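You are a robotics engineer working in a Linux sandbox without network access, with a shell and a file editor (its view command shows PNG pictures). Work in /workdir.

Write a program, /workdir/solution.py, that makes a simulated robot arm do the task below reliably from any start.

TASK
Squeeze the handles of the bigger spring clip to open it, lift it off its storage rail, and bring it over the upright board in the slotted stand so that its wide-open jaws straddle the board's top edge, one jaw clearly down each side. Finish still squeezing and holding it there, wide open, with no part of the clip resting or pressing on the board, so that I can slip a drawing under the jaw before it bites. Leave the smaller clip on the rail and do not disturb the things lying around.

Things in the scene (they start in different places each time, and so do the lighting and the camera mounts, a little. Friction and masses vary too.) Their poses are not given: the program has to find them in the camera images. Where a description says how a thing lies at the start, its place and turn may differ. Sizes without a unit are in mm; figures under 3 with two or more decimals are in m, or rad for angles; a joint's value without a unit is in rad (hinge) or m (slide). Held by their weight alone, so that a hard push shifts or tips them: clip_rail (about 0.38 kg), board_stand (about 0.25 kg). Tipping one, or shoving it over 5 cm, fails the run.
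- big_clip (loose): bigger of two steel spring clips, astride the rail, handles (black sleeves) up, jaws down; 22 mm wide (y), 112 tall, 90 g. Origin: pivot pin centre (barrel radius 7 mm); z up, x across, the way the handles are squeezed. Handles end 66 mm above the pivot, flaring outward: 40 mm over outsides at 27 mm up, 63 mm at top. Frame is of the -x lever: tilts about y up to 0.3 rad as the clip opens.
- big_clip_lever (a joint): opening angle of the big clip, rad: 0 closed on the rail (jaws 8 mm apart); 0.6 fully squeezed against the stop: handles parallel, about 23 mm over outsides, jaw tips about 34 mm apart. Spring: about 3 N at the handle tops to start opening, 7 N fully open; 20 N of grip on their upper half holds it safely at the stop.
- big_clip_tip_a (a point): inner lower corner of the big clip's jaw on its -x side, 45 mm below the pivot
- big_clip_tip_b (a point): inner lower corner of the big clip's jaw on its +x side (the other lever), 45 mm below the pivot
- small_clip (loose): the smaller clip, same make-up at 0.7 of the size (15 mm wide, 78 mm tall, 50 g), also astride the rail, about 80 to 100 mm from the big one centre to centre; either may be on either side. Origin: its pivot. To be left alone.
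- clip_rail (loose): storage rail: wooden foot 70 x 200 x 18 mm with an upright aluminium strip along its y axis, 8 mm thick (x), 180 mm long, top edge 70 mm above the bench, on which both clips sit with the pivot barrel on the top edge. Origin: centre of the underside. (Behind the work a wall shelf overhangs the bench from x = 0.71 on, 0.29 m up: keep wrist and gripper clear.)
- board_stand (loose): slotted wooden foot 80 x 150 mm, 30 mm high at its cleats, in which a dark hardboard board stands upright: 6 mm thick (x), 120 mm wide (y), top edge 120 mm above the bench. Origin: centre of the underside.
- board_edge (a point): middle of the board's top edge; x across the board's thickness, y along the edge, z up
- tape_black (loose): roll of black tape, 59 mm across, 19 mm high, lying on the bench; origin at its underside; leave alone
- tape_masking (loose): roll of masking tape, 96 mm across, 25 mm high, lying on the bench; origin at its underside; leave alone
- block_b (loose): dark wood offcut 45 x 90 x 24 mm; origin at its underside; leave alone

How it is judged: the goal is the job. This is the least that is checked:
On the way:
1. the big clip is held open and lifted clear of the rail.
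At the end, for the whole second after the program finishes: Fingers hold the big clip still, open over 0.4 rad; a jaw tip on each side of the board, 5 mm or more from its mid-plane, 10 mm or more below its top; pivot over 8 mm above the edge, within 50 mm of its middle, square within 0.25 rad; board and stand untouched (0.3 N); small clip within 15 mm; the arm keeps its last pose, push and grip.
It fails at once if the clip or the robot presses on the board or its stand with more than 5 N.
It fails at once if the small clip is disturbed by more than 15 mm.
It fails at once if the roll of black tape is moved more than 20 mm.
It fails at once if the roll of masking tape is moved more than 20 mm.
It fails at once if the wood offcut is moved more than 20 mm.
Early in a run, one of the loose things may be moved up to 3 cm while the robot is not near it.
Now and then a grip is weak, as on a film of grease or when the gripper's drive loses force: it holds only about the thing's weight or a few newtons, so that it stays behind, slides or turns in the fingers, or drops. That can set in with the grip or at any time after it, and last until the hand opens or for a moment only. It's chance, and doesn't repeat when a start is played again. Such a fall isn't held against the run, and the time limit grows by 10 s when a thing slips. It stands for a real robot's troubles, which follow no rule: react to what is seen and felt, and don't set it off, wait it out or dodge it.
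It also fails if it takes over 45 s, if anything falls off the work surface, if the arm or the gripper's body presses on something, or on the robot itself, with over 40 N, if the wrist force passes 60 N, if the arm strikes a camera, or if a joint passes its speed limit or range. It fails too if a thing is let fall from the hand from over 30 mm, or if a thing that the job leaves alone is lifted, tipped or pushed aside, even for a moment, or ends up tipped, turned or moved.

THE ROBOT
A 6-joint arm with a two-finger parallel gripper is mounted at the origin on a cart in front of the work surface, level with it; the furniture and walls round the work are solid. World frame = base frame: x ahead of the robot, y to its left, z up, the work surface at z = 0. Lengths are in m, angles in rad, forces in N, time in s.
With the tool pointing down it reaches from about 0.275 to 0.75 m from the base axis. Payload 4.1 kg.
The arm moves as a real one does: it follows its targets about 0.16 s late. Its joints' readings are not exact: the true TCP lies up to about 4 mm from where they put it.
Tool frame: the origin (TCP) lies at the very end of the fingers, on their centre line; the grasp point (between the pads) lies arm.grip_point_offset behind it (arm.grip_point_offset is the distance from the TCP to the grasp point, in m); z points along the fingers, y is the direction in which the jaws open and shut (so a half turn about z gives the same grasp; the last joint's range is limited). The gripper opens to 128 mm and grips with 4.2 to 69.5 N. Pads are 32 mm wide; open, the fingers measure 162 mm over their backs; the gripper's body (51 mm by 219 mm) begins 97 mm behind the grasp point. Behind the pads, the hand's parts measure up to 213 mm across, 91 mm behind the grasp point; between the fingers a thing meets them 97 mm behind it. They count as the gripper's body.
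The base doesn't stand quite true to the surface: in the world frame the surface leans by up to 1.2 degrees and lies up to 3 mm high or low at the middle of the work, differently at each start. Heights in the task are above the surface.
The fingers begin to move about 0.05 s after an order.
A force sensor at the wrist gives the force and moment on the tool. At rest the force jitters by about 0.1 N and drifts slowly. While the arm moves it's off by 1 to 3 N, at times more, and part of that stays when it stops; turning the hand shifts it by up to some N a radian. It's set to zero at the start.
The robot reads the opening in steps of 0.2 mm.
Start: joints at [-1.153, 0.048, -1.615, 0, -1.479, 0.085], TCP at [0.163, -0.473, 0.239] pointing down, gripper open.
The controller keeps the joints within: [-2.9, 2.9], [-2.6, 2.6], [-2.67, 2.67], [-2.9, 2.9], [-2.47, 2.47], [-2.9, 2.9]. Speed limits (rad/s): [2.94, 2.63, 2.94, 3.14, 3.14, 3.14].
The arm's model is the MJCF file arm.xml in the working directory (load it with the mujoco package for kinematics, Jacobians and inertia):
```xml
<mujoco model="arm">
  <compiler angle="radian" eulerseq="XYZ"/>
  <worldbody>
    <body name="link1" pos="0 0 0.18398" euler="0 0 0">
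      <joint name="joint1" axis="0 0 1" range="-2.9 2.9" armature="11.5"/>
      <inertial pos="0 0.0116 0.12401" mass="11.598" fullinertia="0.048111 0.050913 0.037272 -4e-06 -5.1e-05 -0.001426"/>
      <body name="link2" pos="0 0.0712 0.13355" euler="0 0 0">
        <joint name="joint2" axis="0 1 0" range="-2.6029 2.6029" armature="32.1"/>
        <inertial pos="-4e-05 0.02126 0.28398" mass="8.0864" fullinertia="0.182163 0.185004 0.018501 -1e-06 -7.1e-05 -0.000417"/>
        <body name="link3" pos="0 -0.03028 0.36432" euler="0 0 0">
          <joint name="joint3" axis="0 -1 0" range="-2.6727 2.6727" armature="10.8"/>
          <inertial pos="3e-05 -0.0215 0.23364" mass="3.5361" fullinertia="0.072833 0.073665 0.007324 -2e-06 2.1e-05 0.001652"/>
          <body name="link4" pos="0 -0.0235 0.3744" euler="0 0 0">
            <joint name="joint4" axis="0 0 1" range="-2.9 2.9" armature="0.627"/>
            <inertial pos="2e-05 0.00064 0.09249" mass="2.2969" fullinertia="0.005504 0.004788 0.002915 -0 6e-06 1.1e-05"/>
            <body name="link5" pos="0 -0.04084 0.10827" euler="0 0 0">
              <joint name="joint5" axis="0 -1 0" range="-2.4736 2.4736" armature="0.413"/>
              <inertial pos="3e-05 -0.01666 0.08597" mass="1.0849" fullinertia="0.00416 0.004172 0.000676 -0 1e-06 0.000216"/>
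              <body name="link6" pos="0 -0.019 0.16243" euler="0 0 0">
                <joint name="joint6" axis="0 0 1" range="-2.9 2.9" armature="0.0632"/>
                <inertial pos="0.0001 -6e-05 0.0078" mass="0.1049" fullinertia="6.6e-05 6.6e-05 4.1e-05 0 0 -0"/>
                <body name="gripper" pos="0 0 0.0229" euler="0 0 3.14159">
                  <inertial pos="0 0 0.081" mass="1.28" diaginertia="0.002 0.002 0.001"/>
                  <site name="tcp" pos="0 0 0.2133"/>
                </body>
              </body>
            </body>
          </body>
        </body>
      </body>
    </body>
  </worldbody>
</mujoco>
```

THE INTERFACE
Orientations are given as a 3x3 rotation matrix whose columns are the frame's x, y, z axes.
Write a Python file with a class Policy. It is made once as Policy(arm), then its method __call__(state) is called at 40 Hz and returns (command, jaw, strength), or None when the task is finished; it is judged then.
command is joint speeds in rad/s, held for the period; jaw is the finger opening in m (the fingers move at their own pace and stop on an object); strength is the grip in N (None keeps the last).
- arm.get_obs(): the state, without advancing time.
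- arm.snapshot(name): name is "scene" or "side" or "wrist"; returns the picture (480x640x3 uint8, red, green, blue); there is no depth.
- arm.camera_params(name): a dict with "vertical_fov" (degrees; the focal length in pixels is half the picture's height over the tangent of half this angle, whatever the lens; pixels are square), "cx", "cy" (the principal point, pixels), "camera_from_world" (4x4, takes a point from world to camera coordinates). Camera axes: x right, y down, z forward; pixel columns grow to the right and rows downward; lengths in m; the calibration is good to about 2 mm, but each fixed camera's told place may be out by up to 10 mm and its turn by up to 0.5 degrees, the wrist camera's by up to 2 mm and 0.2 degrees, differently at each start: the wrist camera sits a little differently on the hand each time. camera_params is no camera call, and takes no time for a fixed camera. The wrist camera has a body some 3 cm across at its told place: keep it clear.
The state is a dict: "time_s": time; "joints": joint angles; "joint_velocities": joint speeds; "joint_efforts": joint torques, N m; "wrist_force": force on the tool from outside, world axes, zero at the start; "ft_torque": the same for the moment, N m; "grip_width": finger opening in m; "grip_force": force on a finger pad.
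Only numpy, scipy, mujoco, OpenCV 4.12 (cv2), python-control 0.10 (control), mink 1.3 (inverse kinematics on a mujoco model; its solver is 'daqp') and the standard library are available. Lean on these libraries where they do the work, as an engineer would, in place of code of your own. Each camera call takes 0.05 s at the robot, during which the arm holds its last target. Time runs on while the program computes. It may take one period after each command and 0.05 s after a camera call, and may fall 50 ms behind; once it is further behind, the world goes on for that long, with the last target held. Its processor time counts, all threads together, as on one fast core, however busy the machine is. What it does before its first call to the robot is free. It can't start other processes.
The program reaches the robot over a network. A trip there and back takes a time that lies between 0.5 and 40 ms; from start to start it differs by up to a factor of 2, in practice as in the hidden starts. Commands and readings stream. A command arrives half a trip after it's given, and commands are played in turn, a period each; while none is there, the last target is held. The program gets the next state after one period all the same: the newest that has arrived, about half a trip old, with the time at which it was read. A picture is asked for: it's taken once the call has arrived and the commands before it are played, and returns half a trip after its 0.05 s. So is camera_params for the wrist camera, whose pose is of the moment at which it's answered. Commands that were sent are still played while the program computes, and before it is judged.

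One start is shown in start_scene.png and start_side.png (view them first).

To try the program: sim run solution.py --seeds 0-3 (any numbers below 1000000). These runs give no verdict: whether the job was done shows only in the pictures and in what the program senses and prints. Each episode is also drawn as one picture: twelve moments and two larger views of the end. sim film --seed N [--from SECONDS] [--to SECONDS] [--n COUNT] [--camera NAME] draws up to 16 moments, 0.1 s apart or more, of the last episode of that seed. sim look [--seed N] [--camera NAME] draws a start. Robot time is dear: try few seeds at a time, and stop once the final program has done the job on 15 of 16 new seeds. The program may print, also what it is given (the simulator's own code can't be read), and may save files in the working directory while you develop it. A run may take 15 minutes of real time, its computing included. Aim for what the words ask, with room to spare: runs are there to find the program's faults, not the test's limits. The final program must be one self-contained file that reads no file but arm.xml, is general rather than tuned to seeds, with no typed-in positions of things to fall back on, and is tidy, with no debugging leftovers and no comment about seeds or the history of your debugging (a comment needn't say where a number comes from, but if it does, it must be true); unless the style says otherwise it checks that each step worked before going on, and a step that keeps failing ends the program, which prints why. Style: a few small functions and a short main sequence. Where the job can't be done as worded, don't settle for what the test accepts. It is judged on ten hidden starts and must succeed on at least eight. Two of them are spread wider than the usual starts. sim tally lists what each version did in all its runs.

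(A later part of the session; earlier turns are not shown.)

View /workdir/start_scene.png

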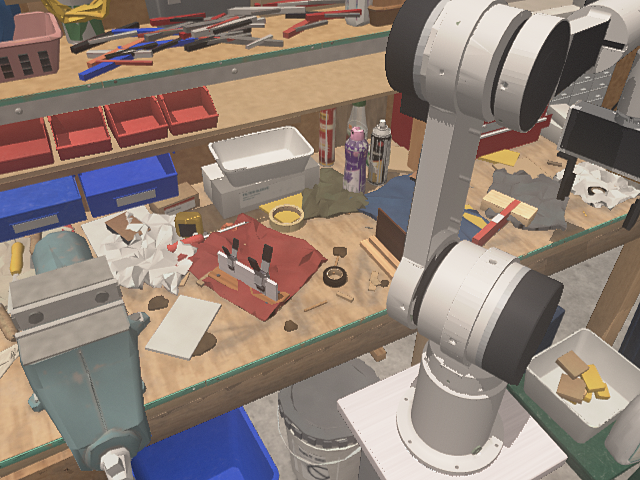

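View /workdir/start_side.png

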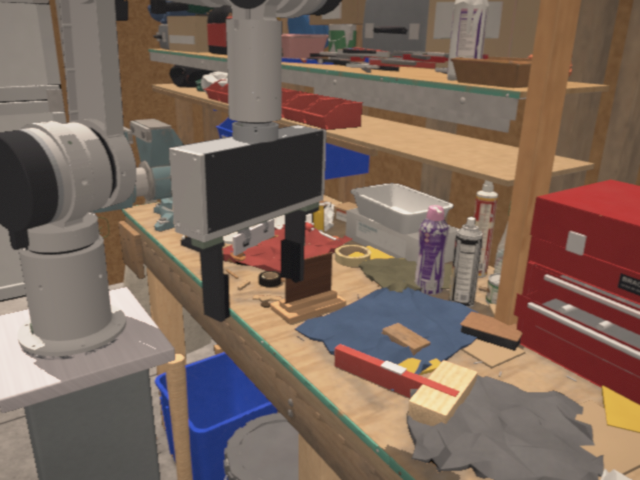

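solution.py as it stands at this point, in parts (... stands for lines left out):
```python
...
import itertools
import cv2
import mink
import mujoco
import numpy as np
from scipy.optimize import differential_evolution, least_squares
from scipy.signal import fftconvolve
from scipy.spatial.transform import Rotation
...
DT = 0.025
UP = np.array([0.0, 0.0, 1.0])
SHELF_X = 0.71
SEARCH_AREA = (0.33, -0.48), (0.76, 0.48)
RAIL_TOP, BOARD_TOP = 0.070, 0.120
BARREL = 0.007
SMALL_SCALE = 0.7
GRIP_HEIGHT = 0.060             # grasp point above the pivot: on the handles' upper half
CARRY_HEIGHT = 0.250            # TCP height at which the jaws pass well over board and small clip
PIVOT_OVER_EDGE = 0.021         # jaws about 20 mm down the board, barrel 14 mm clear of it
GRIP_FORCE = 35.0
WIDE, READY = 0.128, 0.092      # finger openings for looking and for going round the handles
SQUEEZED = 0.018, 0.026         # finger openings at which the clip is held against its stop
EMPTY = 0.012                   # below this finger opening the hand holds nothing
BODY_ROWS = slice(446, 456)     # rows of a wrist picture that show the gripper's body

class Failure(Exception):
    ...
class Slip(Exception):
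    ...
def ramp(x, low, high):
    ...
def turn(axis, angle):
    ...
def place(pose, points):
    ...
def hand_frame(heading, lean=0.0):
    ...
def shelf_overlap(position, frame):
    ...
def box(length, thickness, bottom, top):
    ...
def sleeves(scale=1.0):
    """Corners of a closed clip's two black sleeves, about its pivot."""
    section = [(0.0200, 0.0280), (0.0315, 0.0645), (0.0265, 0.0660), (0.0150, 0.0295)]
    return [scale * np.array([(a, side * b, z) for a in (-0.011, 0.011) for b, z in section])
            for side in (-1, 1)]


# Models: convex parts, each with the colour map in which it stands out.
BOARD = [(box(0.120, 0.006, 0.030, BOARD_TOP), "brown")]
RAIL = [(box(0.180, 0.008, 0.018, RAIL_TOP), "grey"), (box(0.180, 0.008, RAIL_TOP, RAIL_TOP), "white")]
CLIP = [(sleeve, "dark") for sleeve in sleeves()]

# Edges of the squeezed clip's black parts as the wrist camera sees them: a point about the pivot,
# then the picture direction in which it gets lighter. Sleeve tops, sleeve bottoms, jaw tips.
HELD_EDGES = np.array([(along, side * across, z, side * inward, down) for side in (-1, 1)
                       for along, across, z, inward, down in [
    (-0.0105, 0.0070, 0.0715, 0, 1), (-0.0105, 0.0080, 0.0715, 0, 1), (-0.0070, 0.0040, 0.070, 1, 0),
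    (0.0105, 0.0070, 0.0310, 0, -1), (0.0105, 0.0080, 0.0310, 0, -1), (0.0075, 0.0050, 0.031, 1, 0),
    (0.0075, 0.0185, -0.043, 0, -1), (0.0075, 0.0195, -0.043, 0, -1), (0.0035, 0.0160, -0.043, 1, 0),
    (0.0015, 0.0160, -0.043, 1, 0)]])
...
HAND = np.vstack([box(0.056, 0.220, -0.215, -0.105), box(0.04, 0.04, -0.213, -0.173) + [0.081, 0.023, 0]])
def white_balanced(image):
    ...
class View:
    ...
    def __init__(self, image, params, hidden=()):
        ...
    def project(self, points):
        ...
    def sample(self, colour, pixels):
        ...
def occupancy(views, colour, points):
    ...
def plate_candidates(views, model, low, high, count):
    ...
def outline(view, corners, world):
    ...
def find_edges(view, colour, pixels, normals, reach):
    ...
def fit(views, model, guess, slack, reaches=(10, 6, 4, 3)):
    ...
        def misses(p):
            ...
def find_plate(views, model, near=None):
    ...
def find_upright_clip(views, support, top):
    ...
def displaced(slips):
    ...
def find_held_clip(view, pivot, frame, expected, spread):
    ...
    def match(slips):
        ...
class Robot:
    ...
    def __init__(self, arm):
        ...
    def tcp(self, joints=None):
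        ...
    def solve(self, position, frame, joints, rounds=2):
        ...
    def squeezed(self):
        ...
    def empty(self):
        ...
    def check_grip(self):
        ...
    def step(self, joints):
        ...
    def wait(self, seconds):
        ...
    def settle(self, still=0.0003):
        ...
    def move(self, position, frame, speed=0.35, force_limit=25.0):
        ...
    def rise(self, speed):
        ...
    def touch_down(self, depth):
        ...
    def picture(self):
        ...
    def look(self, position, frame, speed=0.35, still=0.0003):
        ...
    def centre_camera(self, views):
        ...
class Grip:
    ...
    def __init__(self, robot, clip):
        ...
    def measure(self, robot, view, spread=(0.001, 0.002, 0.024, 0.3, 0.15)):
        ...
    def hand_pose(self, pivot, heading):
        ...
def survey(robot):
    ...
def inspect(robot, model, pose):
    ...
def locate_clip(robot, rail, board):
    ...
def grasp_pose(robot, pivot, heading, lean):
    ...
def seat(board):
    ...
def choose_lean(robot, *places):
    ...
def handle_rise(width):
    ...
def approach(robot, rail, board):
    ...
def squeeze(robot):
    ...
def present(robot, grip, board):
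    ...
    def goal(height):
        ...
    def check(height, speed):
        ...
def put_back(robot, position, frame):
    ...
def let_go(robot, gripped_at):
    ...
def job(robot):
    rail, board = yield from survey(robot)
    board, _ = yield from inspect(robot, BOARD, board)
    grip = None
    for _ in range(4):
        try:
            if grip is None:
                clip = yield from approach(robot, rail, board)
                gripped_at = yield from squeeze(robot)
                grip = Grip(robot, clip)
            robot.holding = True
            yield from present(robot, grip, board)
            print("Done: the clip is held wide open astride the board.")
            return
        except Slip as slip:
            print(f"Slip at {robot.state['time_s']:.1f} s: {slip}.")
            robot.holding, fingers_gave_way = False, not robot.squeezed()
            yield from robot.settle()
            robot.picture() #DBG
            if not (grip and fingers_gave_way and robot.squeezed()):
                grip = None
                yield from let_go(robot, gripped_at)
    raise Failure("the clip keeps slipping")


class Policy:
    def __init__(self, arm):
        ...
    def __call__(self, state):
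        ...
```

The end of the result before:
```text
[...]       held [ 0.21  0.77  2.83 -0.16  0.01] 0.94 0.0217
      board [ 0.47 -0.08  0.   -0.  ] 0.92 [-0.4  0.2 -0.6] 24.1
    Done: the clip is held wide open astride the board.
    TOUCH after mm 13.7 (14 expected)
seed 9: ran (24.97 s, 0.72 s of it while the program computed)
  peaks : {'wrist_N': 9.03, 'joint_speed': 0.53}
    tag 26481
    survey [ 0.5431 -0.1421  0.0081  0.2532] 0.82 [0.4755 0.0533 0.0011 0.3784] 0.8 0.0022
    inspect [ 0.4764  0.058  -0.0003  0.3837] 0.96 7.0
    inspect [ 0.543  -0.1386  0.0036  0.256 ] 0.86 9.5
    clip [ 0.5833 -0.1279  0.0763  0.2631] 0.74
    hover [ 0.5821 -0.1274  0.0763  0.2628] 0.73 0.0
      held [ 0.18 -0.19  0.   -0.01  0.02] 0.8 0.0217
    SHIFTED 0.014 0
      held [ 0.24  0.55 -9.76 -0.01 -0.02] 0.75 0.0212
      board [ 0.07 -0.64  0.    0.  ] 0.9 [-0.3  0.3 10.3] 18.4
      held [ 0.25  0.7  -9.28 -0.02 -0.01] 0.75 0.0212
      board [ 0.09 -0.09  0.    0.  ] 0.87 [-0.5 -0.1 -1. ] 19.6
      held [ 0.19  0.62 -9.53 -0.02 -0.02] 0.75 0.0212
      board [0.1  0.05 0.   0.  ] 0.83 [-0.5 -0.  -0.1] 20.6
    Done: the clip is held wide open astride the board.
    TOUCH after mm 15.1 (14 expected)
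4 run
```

```bash
cd /workdir; python - <<'E'
s=open('solution.py').read()
s=s.replace("(0.0075, 0.0185, -0.043, 0, -1), (0.0075, 0.0195, -0.043, 0, -1), (0.0035, 0.0160, -0.043, 1, 0),\n    (0.0015,","(0.0105, 0.0185, -0.043, 0, -1), (0.0105, 0.0195, -0.043, 0, -1), (0.0065, 0.0160, -0.043, 1, 0),\n    (0.0045,")
s=s.replace("PIVOT_OVER_EDGE = 0.021         # jaws about 20 mm down the board, barrel 14 mm clear of it","PIVOT_OVER_EDGE = 0.020         # jaws about 22 mm down the board, barrel 13 mm clear of it")
open('dev/dbg.py','w').write(s)
s=''.join(l for l in s.splitlines(True) if '#DBG' not in l)
s=s.replace('''            print("Done: the clip is held wide open astride the board.")
''','''            print(f"Done: the clip is held open astride the board, fingers {robot.state['grip_width'] * 1000:.1f} mm "
                  f"apart; it has slid {(grip.first[2] - grip.slip[2]) * 1000:.0f} mm since it was gripped.")
''')
open('solution.py','w').write(s)
E
cat solution.py; awk 'length>120' solution.py
```

```text
"""Take the big spring clip off its rail and hold it, wide open, astride the board's top edge."""
import itertools

import cv2
import mink
import mujoco
import numpy as np
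from scipy.optimize import differential_evolution, least_squares
from scipy.signal import fftconvolve
from scipy.spatial.transform import Rotation

cv2.setNumThreads(1)

DT = 0.025
UP = np.array([0.0, 0.0, 1.0])
SHELF_X = 0.71
SEARCH_AREA = (0.33, -0.48), (0.76, 0.48)
RAIL_TOP, BOARD_TOP = 0.070, 0.120
BARREL = 0.007
SMALL_SCALE = 0.7
GRIP_HEIGHT = 0.060             # grasp point above the pivot: on the handles' upper half
CARRY_HEIGHT = 0.250            # TCP height at which the jaws pass well over board and small clip
PIVOT_OVER_EDGE = 0.020         # jaws about 22 mm down the board, barrel 13 mm clear of it
GRIP_FORCE = 35.0
WIDE, READY = 0.128, 0.092      # finger openings for looking and for going round the handles
SQUEEZED = 0.018, 0.026         # finger openings at which the clip is held against its stop
EMPTY = 0.012                   # below this finger opening the hand holds nothing
BODY_ROWS = slice(446, 456)     # rows of a wrist picture that show the gripper's body


class Failure(Exception):
    """A step that cannot be completed."""


class Slip(Exception):
    """The clip is no longer held as it should be."""


# ---------------------------------------------------------------- geometry
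# A thing's pose is (x, y, z, heading). Its local axes are: along the edge, across it, up.

def ramp(x, low, high):
    return np.clip((x - low) / (high - low), 0, 1)


def turn(axis, angle):
    return Rotation.from_euler(axis, angle).as_matrix()


def place(pose, points):
    """World coordinates of points given in a thing's frame."""
    c, s = np.cos(pose[3]), np.sin(pose[3])
    return np.asarray(points) @ np.array([[c, s, 0], [-s, c, 0], [0, 0, 1]]) + pose[:3]


def hand_frame(heading, lean=0.0):
    """Fingers down, camera towards the heading; a lean swings the wrist back from the heading."""
    return turn("z", heading) @ np.diag([1.0, -1.0, -1.0]) @ turn("y", lean)


def shelf_overlap(position, frame):
    """How far the hand, with a margin, would reach past the shelf's front edge."""
    return (HAND @ frame[0]).max() + position[0] + 0.012 - SHELF_X


def box(length, thickness, bottom, top):
    return np.array(list(itertools.product((-length / 2, length / 2),
                                           (-thickness / 2, thickness / 2), (bottom, top))))


def sleeves(scale=1.0):
    """Corners of a closed clip's two black sleeves, about its pivot."""
    section = [(0.0200, 0.0280), (0.0315, 0.0645), (0.0265, 0.0660), (0.0150, 0.0295)]
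    return [scale * np.array([(a, side * b, z) for a in (-0.011, 0.011) for b, z in section])
            for side in (-1, 1)]


# Models: convex parts, each with the colour map in which it stands out.
BOARD = [(box(0.120, 0.006, 0.030, BOARD_TOP), "brown")]
RAIL = [(box(0.180, 0.008, 0.018, RAIL_TOP), "grey"), (box(0.180, 0.008, RAIL_TOP, RAIL_TOP), "white")]
CLIP = [(sleeve, "dark") for sleeve in sleeves()]

# Edges of the squeezed clip's black parts as the wrist camera sees them: a point about the pivot,
# then the picture direction in which it gets lighter. Sleeve tops, sleeve bottoms, jaw tips.
HELD_EDGES = np.array([(along, side * across, z, side * inward, down) for side in (-1, 1)
                       for along, across, z, inward, down in [
    (-0.0105, 0.0070, 0.0715, 0, 1), (-0.0105, 0.0080, 0.0715, 0, 1), (-0.0070, 0.0040, 0.070, 1, 0),
    (0.0105, 0.0070, 0.0310, 0, -1), (0.0105, 0.0080, 0.0310, 0, -1), (0.0075, 0.0050, 0.031, 1, 0),
    (0.0105, 0.0185, -0.043, 0, -1), (0.0105, 0.0195, -0.043, 0, -1), (0.0065, 0.0160, -0.043, 1, 0),
    (0.0045, 0.0160, -0.043, 1, 0)]])

# Corners, in the tool frame, of the gripper's body and of the wrist camera.
HAND = np.vstack([box(0.056, 0.220, -0.215, -0.105), box(0.04, 0.04, -0.213, -0.173) + [0.081, 0.023, 0]])


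# ---------------------------------------------------------------- vision

def white_balanced(image):
    """The picture with its colour cast removed, judged by the gripper's grey body at the bottom."""
    grey = np.median(image[BODY_ROWS, ::4].reshape(-1, 3), 0).astype(np.float32) + 1
    return image * np.clip(grey[1] / grey, 0.85, 1.15)


class View:
    """A wrist picture as soft colour maps, which are NaN where the hand hides the scene."""

    def __init__(self, image, params, hidden=()):
        self.image, self.params = image, params
        self.frame = np.array(params["camera_from_world"])
        self.focal = image.shape[0] / 2 / np.tan(np.radians(params["vertical_fov"]) / 2)
        self.centre = np.array([params["cx"], params["cy"]])
        r, g, b = cv2.split(white_balanced(image) + 1)
        value = np.maximum(np.maximum(r, g), b)
        chroma = (value - np.minimum(np.minimum(r, g), b)) / (value + 15)
        self.maps = {
            "grey": ramp(chroma, 0.26, 0.14) * ramp(value, 35, 55),
            "brown": (ramp(r, 195, 155) * ramp(g / r, 0.80, 0.72) * ramp(g / r, 0.46, 0.53)
                      * ramp(b / g, 0.95, 0.85)),
            "dark": ramp(value, 110, 45) * ramp(chroma, 0.5, 0.35),
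            "white": np.log(b + 15) * np.float32(1.2),
            "light": np.log(value + 10),
        }
        mask = np.zeros(image.shape[:2], np.uint8)
        for corners in hidden:
            cv2.fillConvexPoly(mask, cv2.convexHull(self.project(corners).astype(np.int32)), 1)
        for layer in self.maps.values():
            layer[mask > 0] = np.nan

    def project(self, points):
        p = points @ self.frame[:3, :3].T + self.frame[:3, 3]
        return p[..., :2] / p[..., 2:] * self.focal + self.centre

    def sample(self, colour, pixels):
        return cv2.remap(self.maps[colour], pixels.astype(np.float32), None, cv2.INTER_LINEAR,
                         borderMode=cv2.BORDER_CONSTANT, borderValue=np.nan)


def occupancy(views, colour, points):
    """How well the views that see each point of a 2-D array agree that it has this colour."""
    values = np.array([view.sample(colour, view.project(points)) for view in views])
    seen = np.isfinite(values).sum(0)
    lowest = np.nan_to_num(np.fmin.reduce(values))
    return (lowest + np.nansum(values, 0) / np.maximum(seen, 1)) / 2 * ramp(seen, -1.5, 2)


def plate_candidates(views, model, low, high, count):
    """Rough poses at which a free-standing upright plate like the model's first part may stand."""
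    corners, colour = model[0]
    cell, radius = 0.004, 27
    xs, ys = (np.arange(low[i], high[i], cell) for i in (0, 1))
    grid = np.stack(np.meshgrid(xs, ys, [0.0], indexing="ij"), -1)[:, :, 0]
    heights = np.linspace(corners[:, 2].min() + 0.008, corners[:, 2].max() - 0.004, 5)
    solid = np.mean([occupancy(views, colour, grid + z * UP) for z in heights], 0).astype(np.float32)
    half = corners[:, 0].max()
    u, v = np.mgrid[-radius:radius + 1, -radius:radius + 1] * cell
    headings = np.radians(np.arange(-90, 90, 5))
    kernels = []
    for heading in headings:
        along = abs(u * np.cos(heading) + v * np.sin(heading))
        across = abs(v * np.cos(heading) - u * np.sin(heading))
        core = (along < half) * ramp(across, 0.005, 0.002)
        flanks = (along < half) * (across > 0.012) * (across < 0.024)
        ends = (along > half + 0.004) * (along < half + 0.018) * (across < 0.005)
        kernels.append(core / core.sum() - flanks / flanks.sum() - 0.4 * ends / ends.sum())
    scores = fftconvolve(solid[None], np.float32(kernels), axes=(1, 2))[:, radius:-radius, radius:-radius]
    best, which = scores.max(0), scores.argmax(0)
    for _ in range(count):
        i, j = np.unravel_index(best.argmax(), best.shape)
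        yield np.array([xs[i], ys[j], 0.0, headings[which[i, j]]])
        best[max(i - 6, 0):i + 7, max(j - 6, 0):j + 7] = -1


def outline(view, corners, world):
    """Points on a convex part's silhouette (in the part's frame), and their outward image normals."""
    pixels = view.project(world)
    hull = cv2.convexHull(pixels.astype(np.float32), returnPoints=False).ravel()
    points, normals = [], []
    for a, b in zip(hull, np.roll(hull, -1)):
        edge = pixels[b] - pixels[a]
        length = np.linalg.norm(edge)
        n = int(np.clip(length / 3, 1, 8 + length / 12))
        share = (np.arange(n)[:, None] + 0.5) / n
        points.append(corners[a] + share * (corners[b] - corners[a]))
        normals.append(np.tile([edge[1], -edge[0]], (n, 1)) / max(length, 1e-6))
    return np.vstack(points), np.vstack(normals)


def find_edges(view, colour, pixels, normals, reach):
    """Along each normal, where the colour ends: offset in pixels and contrast (NaN if hidden)."""
    steps = np.arange(-reach - 2, reach + 2.1, 0.5)
    profile = view.sample(colour, pixels[:, None] + steps[:, None] * normals[:, None])
    fall = sum(profile[:, 4 - k:len(steps) - 4 - k] - profile[:, 4 + k:len(steps) - 4 + k]
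               for k in (2, 3, 4)) / 3
    offsets = steps[4:-4]
    peak = (np.nan_to_num(fall) * (1 - 0.3 * abs(offsets) / reach)).argmax(1)
    near = np.nan_to_num(fall).clip(1e-3) ** 2 * (abs(offsets - offsets[peak, None]) <= 1.5)
    return near @ offsets / near.sum(1), fall[np.arange(len(peak)), peak] + 0 * fall[:, len(offsets) // 2]


def fit(views, model, guess, slack, reaches=(10, 6, 4, 3)):
    """Pull a model's silhouettes on to the pictures' edges, keeping within about slack of the guess.

    Returns the pose and the share of the visible outline that lies on an edge.
    """
    pose, slack = np.array(guess, float), np.array(slack)
    for reach in reaches:
        matches, visible = [], 0
        for view, (corners, colour) in itertools.product(views, model):
            points, normals = outline(view, corners, place(pose, corners))
            pixels = view.project(place(pose, points))
            offsets, contrast = find_edges(view, colour, pixels, normals, reach)
            visible += np.isfinite(contrast).sum()
            ok = contrast > 0.25
            matches.append((view, points[ok], normals[ok], (pixels + offsets[:, None] * normals)[ok]))

        def misses(p):
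            return np.concatenate([((view.project(place(p, points)) - found) * normals).sum(1)
                                   for view, points, normals, found in matches])

        pose = least_squares(lambda p: np.r_[misses(p), (p - guess) / slack], pose, x_scale=slack,
                             loss="soft_l1", f_scale=0.7, max_nfev=8).x
    return pose, (abs(misses(pose)) < 2).sum() / max(visible, 30)


def find_plate(views, model, near=None):
    """Pose of the rail or the board, on the whole bench or near a pose, and the quality of the fit."""
    low, high = SEARCH_AREA if near is None else (near[:2] - 0.15, near[:2] + 0.15)
    fits = [fit(views, model, guess, (0.02, 0.02, 0.005, 0.2))
            for guess in plate_candidates(views, model, low, high, 4 if near is None else 2)]
    pose, quality = max(fits, key=lambda found: found[1] * ramp(abs(found[0][2]), 0.04, 0.02))
    pose[3] = (pose[3] + np.pi / 2) % np.pi - np.pi / 2
    return pose, quality


def find_upright_clip(views, support, top):
    """Pivot pose of the big clip on an edge, and the quality of the fit.

    The dark sleeves are matched against both sizes, so that the small clip is not taken for it.
    """
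    stations = np.arange(-0.09, 0.09, 0.002)
    scores = []
    for scale in (1.0, SMALL_SCALE):
        core = np.vstack([(sleeve + k * sleeve.mean(0)) / (1 + k) for sleeve in sleeves(scale) for k in (0.4, 2)])
        points = core + (top + scale * BARREL) * UP + stations[:, None, None] * [1, 0, 0]
        scores.append(occupancy(views, "dark", place(support, points)).mean(1))
    pairs = scores[0][:, None] + scores[1] * (abs(stations[:, None] - stations) > 0.055)
    guess = np.r_[place(support, [stations[pairs.max(1).argmax()], 0, top + BARREL]), support[3]]
    return fit(views, CLIP, guess, (0.003, 0.003, 0.0002, 0.003), (6, 4, 3))


def displaced(slips):
    """Pivot positions and frames of a clip after slips: rows of (along, across, up, pitch, roll)."""
    frames = Rotation.from_euler("yx", slips[..., 3:]).as_matrix()
    return slips[..., :3] + GRIP_HEIGHT * (UP - frames[..., 2]), frames


def find_held_clip(view, pivot, frame, expected, spread):
    """How the squeezed clip is displaced from where it was gripped, and the quality of the match."""
    edges, spread = HELD_EDGES, np.array(spread)
    if view.frame[1, :3] @ frame[:, 2] < 0.09:    # seen from straight above, the fingers hide the jaws
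        edges, spread = edges[edges[:, 2] > 0], spread * [1, 1, 1, 0.3, 0.2]

    def match(slips):
        shifts, frames = displaced(slips)
        points = edges[:, :3] @ frames.transpose(0, 2, 1) + shifts[:, None]
        pixels, normals = view.project(points @ frame.T + pivot), edges[:, 3:]
        return np.mean([ramp(np.nan_to_num(view.sample("light", pixels + k * normals)
                                           - view.sample("light", pixels - k * normals)), 0, 0.7)
                        for k in (1.5, 3)], (0, 2))

    best = differential_evolution(lambda x: 0.04 * (((x.T - expected) / spread) ** 2).sum(1) - match(x.T),
                                  list(zip(expected - spread, expected + spread)), x0=expected,
                                  strategy="randtobest1bin", popsize=40, maxiter=35, recombination=0.9, tol=0,
                                  seed=0, polish=False, vectorized=True, updating="deferred").x
    return best, match(best[None])[0]


# ---------------------------------------------------------------- robot

class Robot:
    """Motion and sensing. Methods that take time are generators of (speeds, jaw, strength)."""

    def __init__(self, arm):
        self.arm = arm
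        self.config = mink.Configuration(mujoco.MjModel.from_xml_path("arm.xml"))
        self.task = mink.FrameTask("tcp", "site", position_cost=1.0, orientation_cost=0.5)
        self.state = arm.get_obs()
        self.target = np.array(self.state["joints"])
        self.jaw = WIDE
        self.holding = False
        self.camera_shift = 0.0

    def tcp(self, joints=None):
        self.config.update(self.state["joints"] if joints is None else joints)
        pose = self.config.get_transform_frame_to_world("tcp", "site")
        return pose.translation(), pose.rotation().as_matrix()

    def solve(self, position, frame, joints, rounds=2):
        self.config.update(joints)
        self.task.set_target(mink.SE3.from_rotation_and_translation(mink.SO3.from_matrix(frame), position))
        for _ in range(rounds):
            self.config.integrate_inplace(mink.solve_ik(self.config, [self.task], 1.0, "daqp", 1e-5), 1.0)
        return self.config.q

    def squeezed(self):
        return SQUEEZED[0] < self.state["grip_width"] < SQUEEZED[1]

    def empty(self):
        return self.state["grip_width"] < EMPTY

    def check_grip(self):
        if not self.squeezed():
            raise Slip(f"the fingers are {self.state['grip_width'] * 1000:.0f} mm apart")

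    def step(self, joints):
        if self.holding:
            self.check_grip()
        speeds = (joints - self.target) / DT
        speeds /= max(1.0, abs(speeds).max() / 2.0)
        self.target = self.target + speeds * DT
        return speeds, self.jaw, GRIP_FORCE

    def wait(self, seconds):
        for _ in range(round(seconds / DT)):
            yield self.step(self.target)

    def settle(self, still=0.0003):
        """Wait until the TCP moves by less than this much in a tenth of a second."""
        yield from self.wait(0.25)
        for _ in range(7):
            before = self.tcp()[0]
            yield from self.wait(0.1)
            if np.linalg.norm(self.tcp()[0] - before) < still:
                break

    def move(self, position, frame, speed=0.35, force_limit=25.0):
        """Straight, smooth move of the TCP, which backs off and fails if the hand meets something."""
        if shelf_overlap(position, frame) > 0.007:
            raise Failure("the hand would come too near the shelf")
        start, start_frame = self.tcp(self.target)
        start_force = np.array(self.state["wrist_force"])
        swing = Rotation.from_matrix(frame @ start_frame.T).as_rotvec()
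        seconds = max(0.4, np.linalg.norm(position - start) / speed, np.linalg.norm(swing) / 1.0)
        path = [self.target]
        for u in np.linspace(0, 1, int(seconds / DT) + 1)[1:]:
            s = u * u * (3 - 2 * u)
            yield self.step(self.solve(start + s * (position - start),
                                       Rotation.from_rotvec(s * swing).as_matrix() @ start_frame, self.target))
            path.append(self.target)
            if np.linalg.norm(self.state["wrist_force"] - start_force) > force_limit:
                for joints in path[::-3][:10]:
                    yield self.step(joints)
                raise Failure("the hand met something in its way")
        if np.linalg.norm(self.tcp(self.target)[0] - position) > 0.003:
            raise Failure("the place is out of reach")

    def rise(self, speed):
        position, frame = self.tcp(self.target)
        if position[2] < CARRY_HEIGHT - 0.01:
            yield from self.move(np.r_[position[:2], CARRY_HEIGHT], frame, speed)

    def touch_down(self, depth):
        """Lower slowly until something bears the hand's load, by this depth at most."""
        position, frame = self.tcp(self.target)
        free = self.state["wrist_force"][2]
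        for drop in np.arange(0, depth, 0.03 * DT):
            if self.state["wrist_force"][2] - free > 3.0:
                break
            yield self.step(self.solve(position - drop * UP, frame, self.target))
        yield self.step(self.solve(np.r_[position[:2], self.tcp()[0][2]], frame, self.target))
        yield from self.wait(0.2)

    def picture(self):
        """A wrist view in which the hand, and the clip if it is held, are masked."""
        image, params = self.arm.snapshot("wrist"), dict(self.arm.camera_params("wrist"))
        params["camera_from_world"] = np.array(params["camera_from_world"])
        params["camera_from_world"][0, 3] += self.camera_shift
        position, frame = self.tcp()
        gap = self.state["grip_width"] / 2
        parts = [box(0.040, 0.026, -0.100, 0.003) + [0, side * (gap + 0.009), 0] for side in (-1, 1)]
        parts.append(box(0.052, 0.220, -0.150, -0.110))
        if self.squeezed():
            parts.append(box(0.036, 0.064, 0.0, 0.110))
        return View(image, params, [part @ frame.T + position for part in parts])

    def look(self, position, frame, speed=0.35, still=0.0003):
        yield from self.move(position, frame, speed)
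        yield from self.settle(still)
        return self.picture()

    def centre_camera(self, views):
        """Correct the camera's sideways place by the open fingertips, which all these views show."""
        position, frame = self.tcp()
        tips = np.array([(x, side * self.state["grip_width"] / 2, 0) for side in (-1, 1) for x in (0.012, 0.008)])
        points, last = tips @ frame.T + position, views[-1]
        inward = -np.sign(tips[:, 1:2]) * [1.0, 0.0]
        brightest = View(np.max([view.image for view in views], 0), last.params)
        offsets, contrast = find_edges(brightest, "dark", last.project(points), inward, 14)
        if contrast.min() > 0.3:
            depth = points.mean(0) @ last.frame[2, :3] + last.frame[2, 3]
            self.camera_shift += np.mean(offsets * inward[:, 0]) * depth / last.focal


# ---------------------------------------------------------------- task

class Grip:
    """Where the clip is in the hand: as it was gripped, and how it has been seen to move since."""

    def __init__(self, robot, clip):
        robot.check_grip()
        position, frame = robot.tcp()
        self.pivot, self.frame = frame.T @ (clip[:3] - position), frame.T @ turn("z", clip[3])
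        self.first = np.zeros(5)
        self.measure(robot, robot.picture(), (0.006, 0.005, 0.0001, 0.06, 0.15))
        self.first = self.slip

    def measure(self, robot, view, spread=(0.001, 0.002, 0.024, 0.3, 0.15)):
        position, frame = robot.tcp()
        slip, quality = find_held_clip(View(view.image, view.params), position + frame @ self.pivot,
                                       frame @ self.frame, self.first, spread)
        if quality < 0.5:
            raise Slip("the clip is not seen hanging open between the fingers")
        self.slip = slip

    def hand_pose(self, pivot, heading):
        """TCP position and frame that put the clip upright with its pivot here."""
        shift, tilt = displaced(self.slip)
        frame = turn("z", heading) @ (self.frame @ tilt).T
        return pivot - frame @ (self.pivot + self.frame @ shift), frame


def survey(robot):
    """Rough poses of rail and board, from a row of views high over the bench."""
    stops = [-0.24, -0.08, 0.08, 0.24]
    for _ in range(2):
        views = []
        for y in stops:
            views.append((yield from robot.look(np.array([0.46, y, 0.41]), hand_frame(0, 0.22), still=0.01)))
        robot.centre_camera(views)
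        (rail, rail_fit), (board, board_fit) = find_plate(views, RAIL), find_plate(views, BOARD)
        if min(rail_fit, board_fit) > 0.4:
            return rail, board
        stops = [0.33, 0.11, -0.11, -0.33]
    raise Failure("the rail and the board were not both found")


def inspect(robot, model, pose):
    """Exact pose of the rail or the board from two near views, and those views."""
    for _ in range(3):
        frame, views = hand_frame(pose[3], 0.1), []
        stations = [place(pose, [-0.045, 0.023 - np.sign(pose[1]) * side, 0.26]) for side in (0.085, -0.025)]
        for station in sorted(stations, key=lambda p: np.linalg.norm(p - robot.tcp()[0])):
            station[0] -= max(0, shelf_overlap(station, frame))
            views.append((yield from robot.look(station, frame, 0.2 if robot.holding else 0.35)))
        found, quality = find_plate(views, model, pose)
        if quality > (0.75 if model is BOARD else 0.6) and abs(found[2]) < 0.02:
            return found, views
        if quality > 0.35:
            pose = np.r_[found[:2], 0, found[3]]
    raise Failure(f"no clear view of the {'board' if model is BOARD else 'rail'}")


def locate_clip(robot, rail, board):
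    """The big clip's pose: on the rail, or on the board if it has slipped on to that."""
    for model, support, top in ((RAIL, rail, RAIL_TOP), (BOARD, board, BOARD_TOP)):
        support[:], views = yield from inspect(robot, model, support)
        clip, quality = find_upright_clip(views, support, top)
        if quality > 0.45:
            return clip
    raise Failure("the big clip stands neither on the rail nor on the board")


def grasp_pose(robot, pivot, heading, lean):
    frame = hand_frame(heading, lean)
    return pivot + GRIP_HEIGHT * UP + robot.arm.grip_point_offset * frame[:, 2], frame


def seat(board):
    """Where on the board's edge the clip goes: near the middle, and forward of it if the shelf is close."""
    shift = np.clip(shelf_overlap(board[:3], hand_frame(board[3])) + 0.006, 0.005, 0.028)
    return np.r_[place(board, [-shift, 0, BOARD_TOP]), board[3]]


def choose_lean(robot, *places):
    """The least lean of the hand that keeps it off the shelf at all these poses."""
    for lean in np.arange(0, 0.61, 0.05):
        if all(shelf_overlap(*grasp_pose(robot, pose[:3], pose[3], lean)) < -0.004 for pose in places):
            return lean
    raise Failure("the work is too far under the shelf")


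def handle_rise(width):
    """How far the handles' tops have risen above their closed height at this finger opening."""
    return np.sqrt(0.073 ** 2 - (min(width, 0.063) / 2) ** 2) - np.sqrt(0.073 ** 2 - 0.0315 ** 2)


def approach(robot, rail, board):
    """Bring the open fingers round the big clip's handles. Returns the clip's pose."""
    for _ in range(2):
        clip = yield from locate_clip(robot, rail, board)
        lean = choose_lean(robot, clip, seat(board))
        position, frame = grasp_pose(robot, clip[:3], clip[3], lean)
        robot.jaw = READY
        view = yield from robot.look(position + 0.045 * UP, frame, 0.25)
        clip, quality = fit([view], CLIP, clip, (0.003, 0.003, 0.00005, 0.002), (8, 4, 3))
        if quality > 0.45:
            position, frame = grasp_pose(robot, clip[:3] - handle_rise(SQUEEZED[0]) * UP, clip[3], lean)
            yield from robot.move(position, frame, 0.08, force_limit=10)
            yield from robot.wait(0.1)
            return clip
        robot.jaw = WIDE
        yield from robot.rise(0.2)
    raise Failure("the clip is not where it was seen")


def squeeze(robot):
    """Close on the handles, rising with their tops to spare the rail. Returns the hand's pose."""
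    position, frame = robot.tcp(robot.target)
    for width in np.arange(0.072, 0.017, -0.0013):
        robot.jaw = width
        rise = handle_rise(width - 0.007)   # the arm lags the fingers, so it is sent ahead
        yield robot.step(robot.solve(position + rise * UP, frame, robot.target))
    robot.jaw = 0.0
    yield from robot.settle()
    return robot.tcp(robot.target)


def present(robot, grip, board):
    """Lift the clip, carry it to the board and lower it astride the edge, looking at both at each stop."""
    def goal(height):
        return grip.hand_pose(seat(board)[:3] + height * UP, board[3])

    def check(height, speed):
        view = yield from robot.look(*goal(height), speed)
        grip.measure(robot, view)
        seen, quality = fit([view], BOARD, board, (0.003, 0.003, 0.00005, 0.01))
        in_place = quality > 0.45 and np.linalg.norm(seen[:2] - board[:2]) < 0.006
        if in_place:
            board[:] = seen
        return in_place

    yield from robot.rise(0.12)
    if not (yield from check(0.080, 0.22)):
        board[:], _ = yield from inspect(robot, BOARD, board)
        yield from robot.move(*goal(0.080), 0.15)
    yield from check(0.045, 0.05)
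    for _ in range(4):
        yield from check(PIVOT_OVER_EDGE, 0.04)
        error = turn("z", -board[3]) @ (goal(PIVOT_OVER_EDGE)[0] - robot.tcp()[0])
        if (abs(error) < [0.010, 0.003, 0.004]).all():
            yield from robot.wait(0.2)
            return
    raise Failure("the clip does not stay in place over the board")


def put_back(robot, position, frame):
    """Return a badly held clip to the edge from which it was taken with this hand pose."""
    yield from robot.rise(0.1)
    for goal, speed in ((np.r_[position[:2], CARRY_HEIGHT], 0.2), (position + 0.065 * UP, 0.1)):
        yield from robot.move(goal, frame, speed)
        if robot.empty():
            return
    yield from robot.settle()
    yield from robot.touch_down(0.075)
    if not robot.empty() and robot.tcp()[0][2] > position[2] + 0.026:
        raise Failure("the grip is too weak to open the clip, and it will not go back on its edge")


def let_go(robot, gripped_at):
    """Open the hand and rise clear, first putting the clip back if it still hangs in the fingers."""
    if not robot.empty() and np.linalg.norm(robot.tcp()[0] - gripped_at[0]) > 0.005:
        yield from put_back(robot, *gripped_at)
    for width in np.arange(READY if robot.empty() else robot.state["grip_width"], READY + 0.001, 0.002):
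        robot.jaw = width
        yield from robot.wait(DT)
    yield from robot.wait(0.2)
    yield from robot.rise(0.2)
    robot.jaw = WIDE


def job(robot):
    rail, board = yield from survey(robot)
    board, _ = yield from inspect(robot, BOARD, board)
    grip = None
    for _ in range(4):
        try:
            if grip is None:
                clip = yield from approach(robot, rail, board)
                gripped_at = yield from squeeze(robot)
                grip = Grip(robot, clip)
            robot.holding = True
            yield from present(robot, grip, board)
            print(f"Done: the clip is held open astride the board, fingers {robot.state['grip_width'] * 1000:.1f} mm "
                  f"apart; it has slid {(grip.first[2] - grip.slip[2]) * 1000:.0f} mm since it was gripped.")
            return
        except Slip as slip:
            print(f"Slip at {robot.state['time_s']:.1f} s: {slip}.")
            robot.holding, fingers_gave_way = False, not robot.squeezed()
            yield from robot.settle()
            if not (grip and fingers_gave_way and robot.squeezed()):
                grip = None
                yield from let_go(robot, gripped_at)
    raise Failure("the clip keeps slipping")


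class Policy:
    def __init__(self, arm):
        self.robot = Robot(arm)
        self.steps = job(self.robot)

    def __call__(self, state):
        self.robot.state = state
        try:
            return next(self.steps, None)
        except Failure as failure:
            print("Stopped:", failure)
            return None
```

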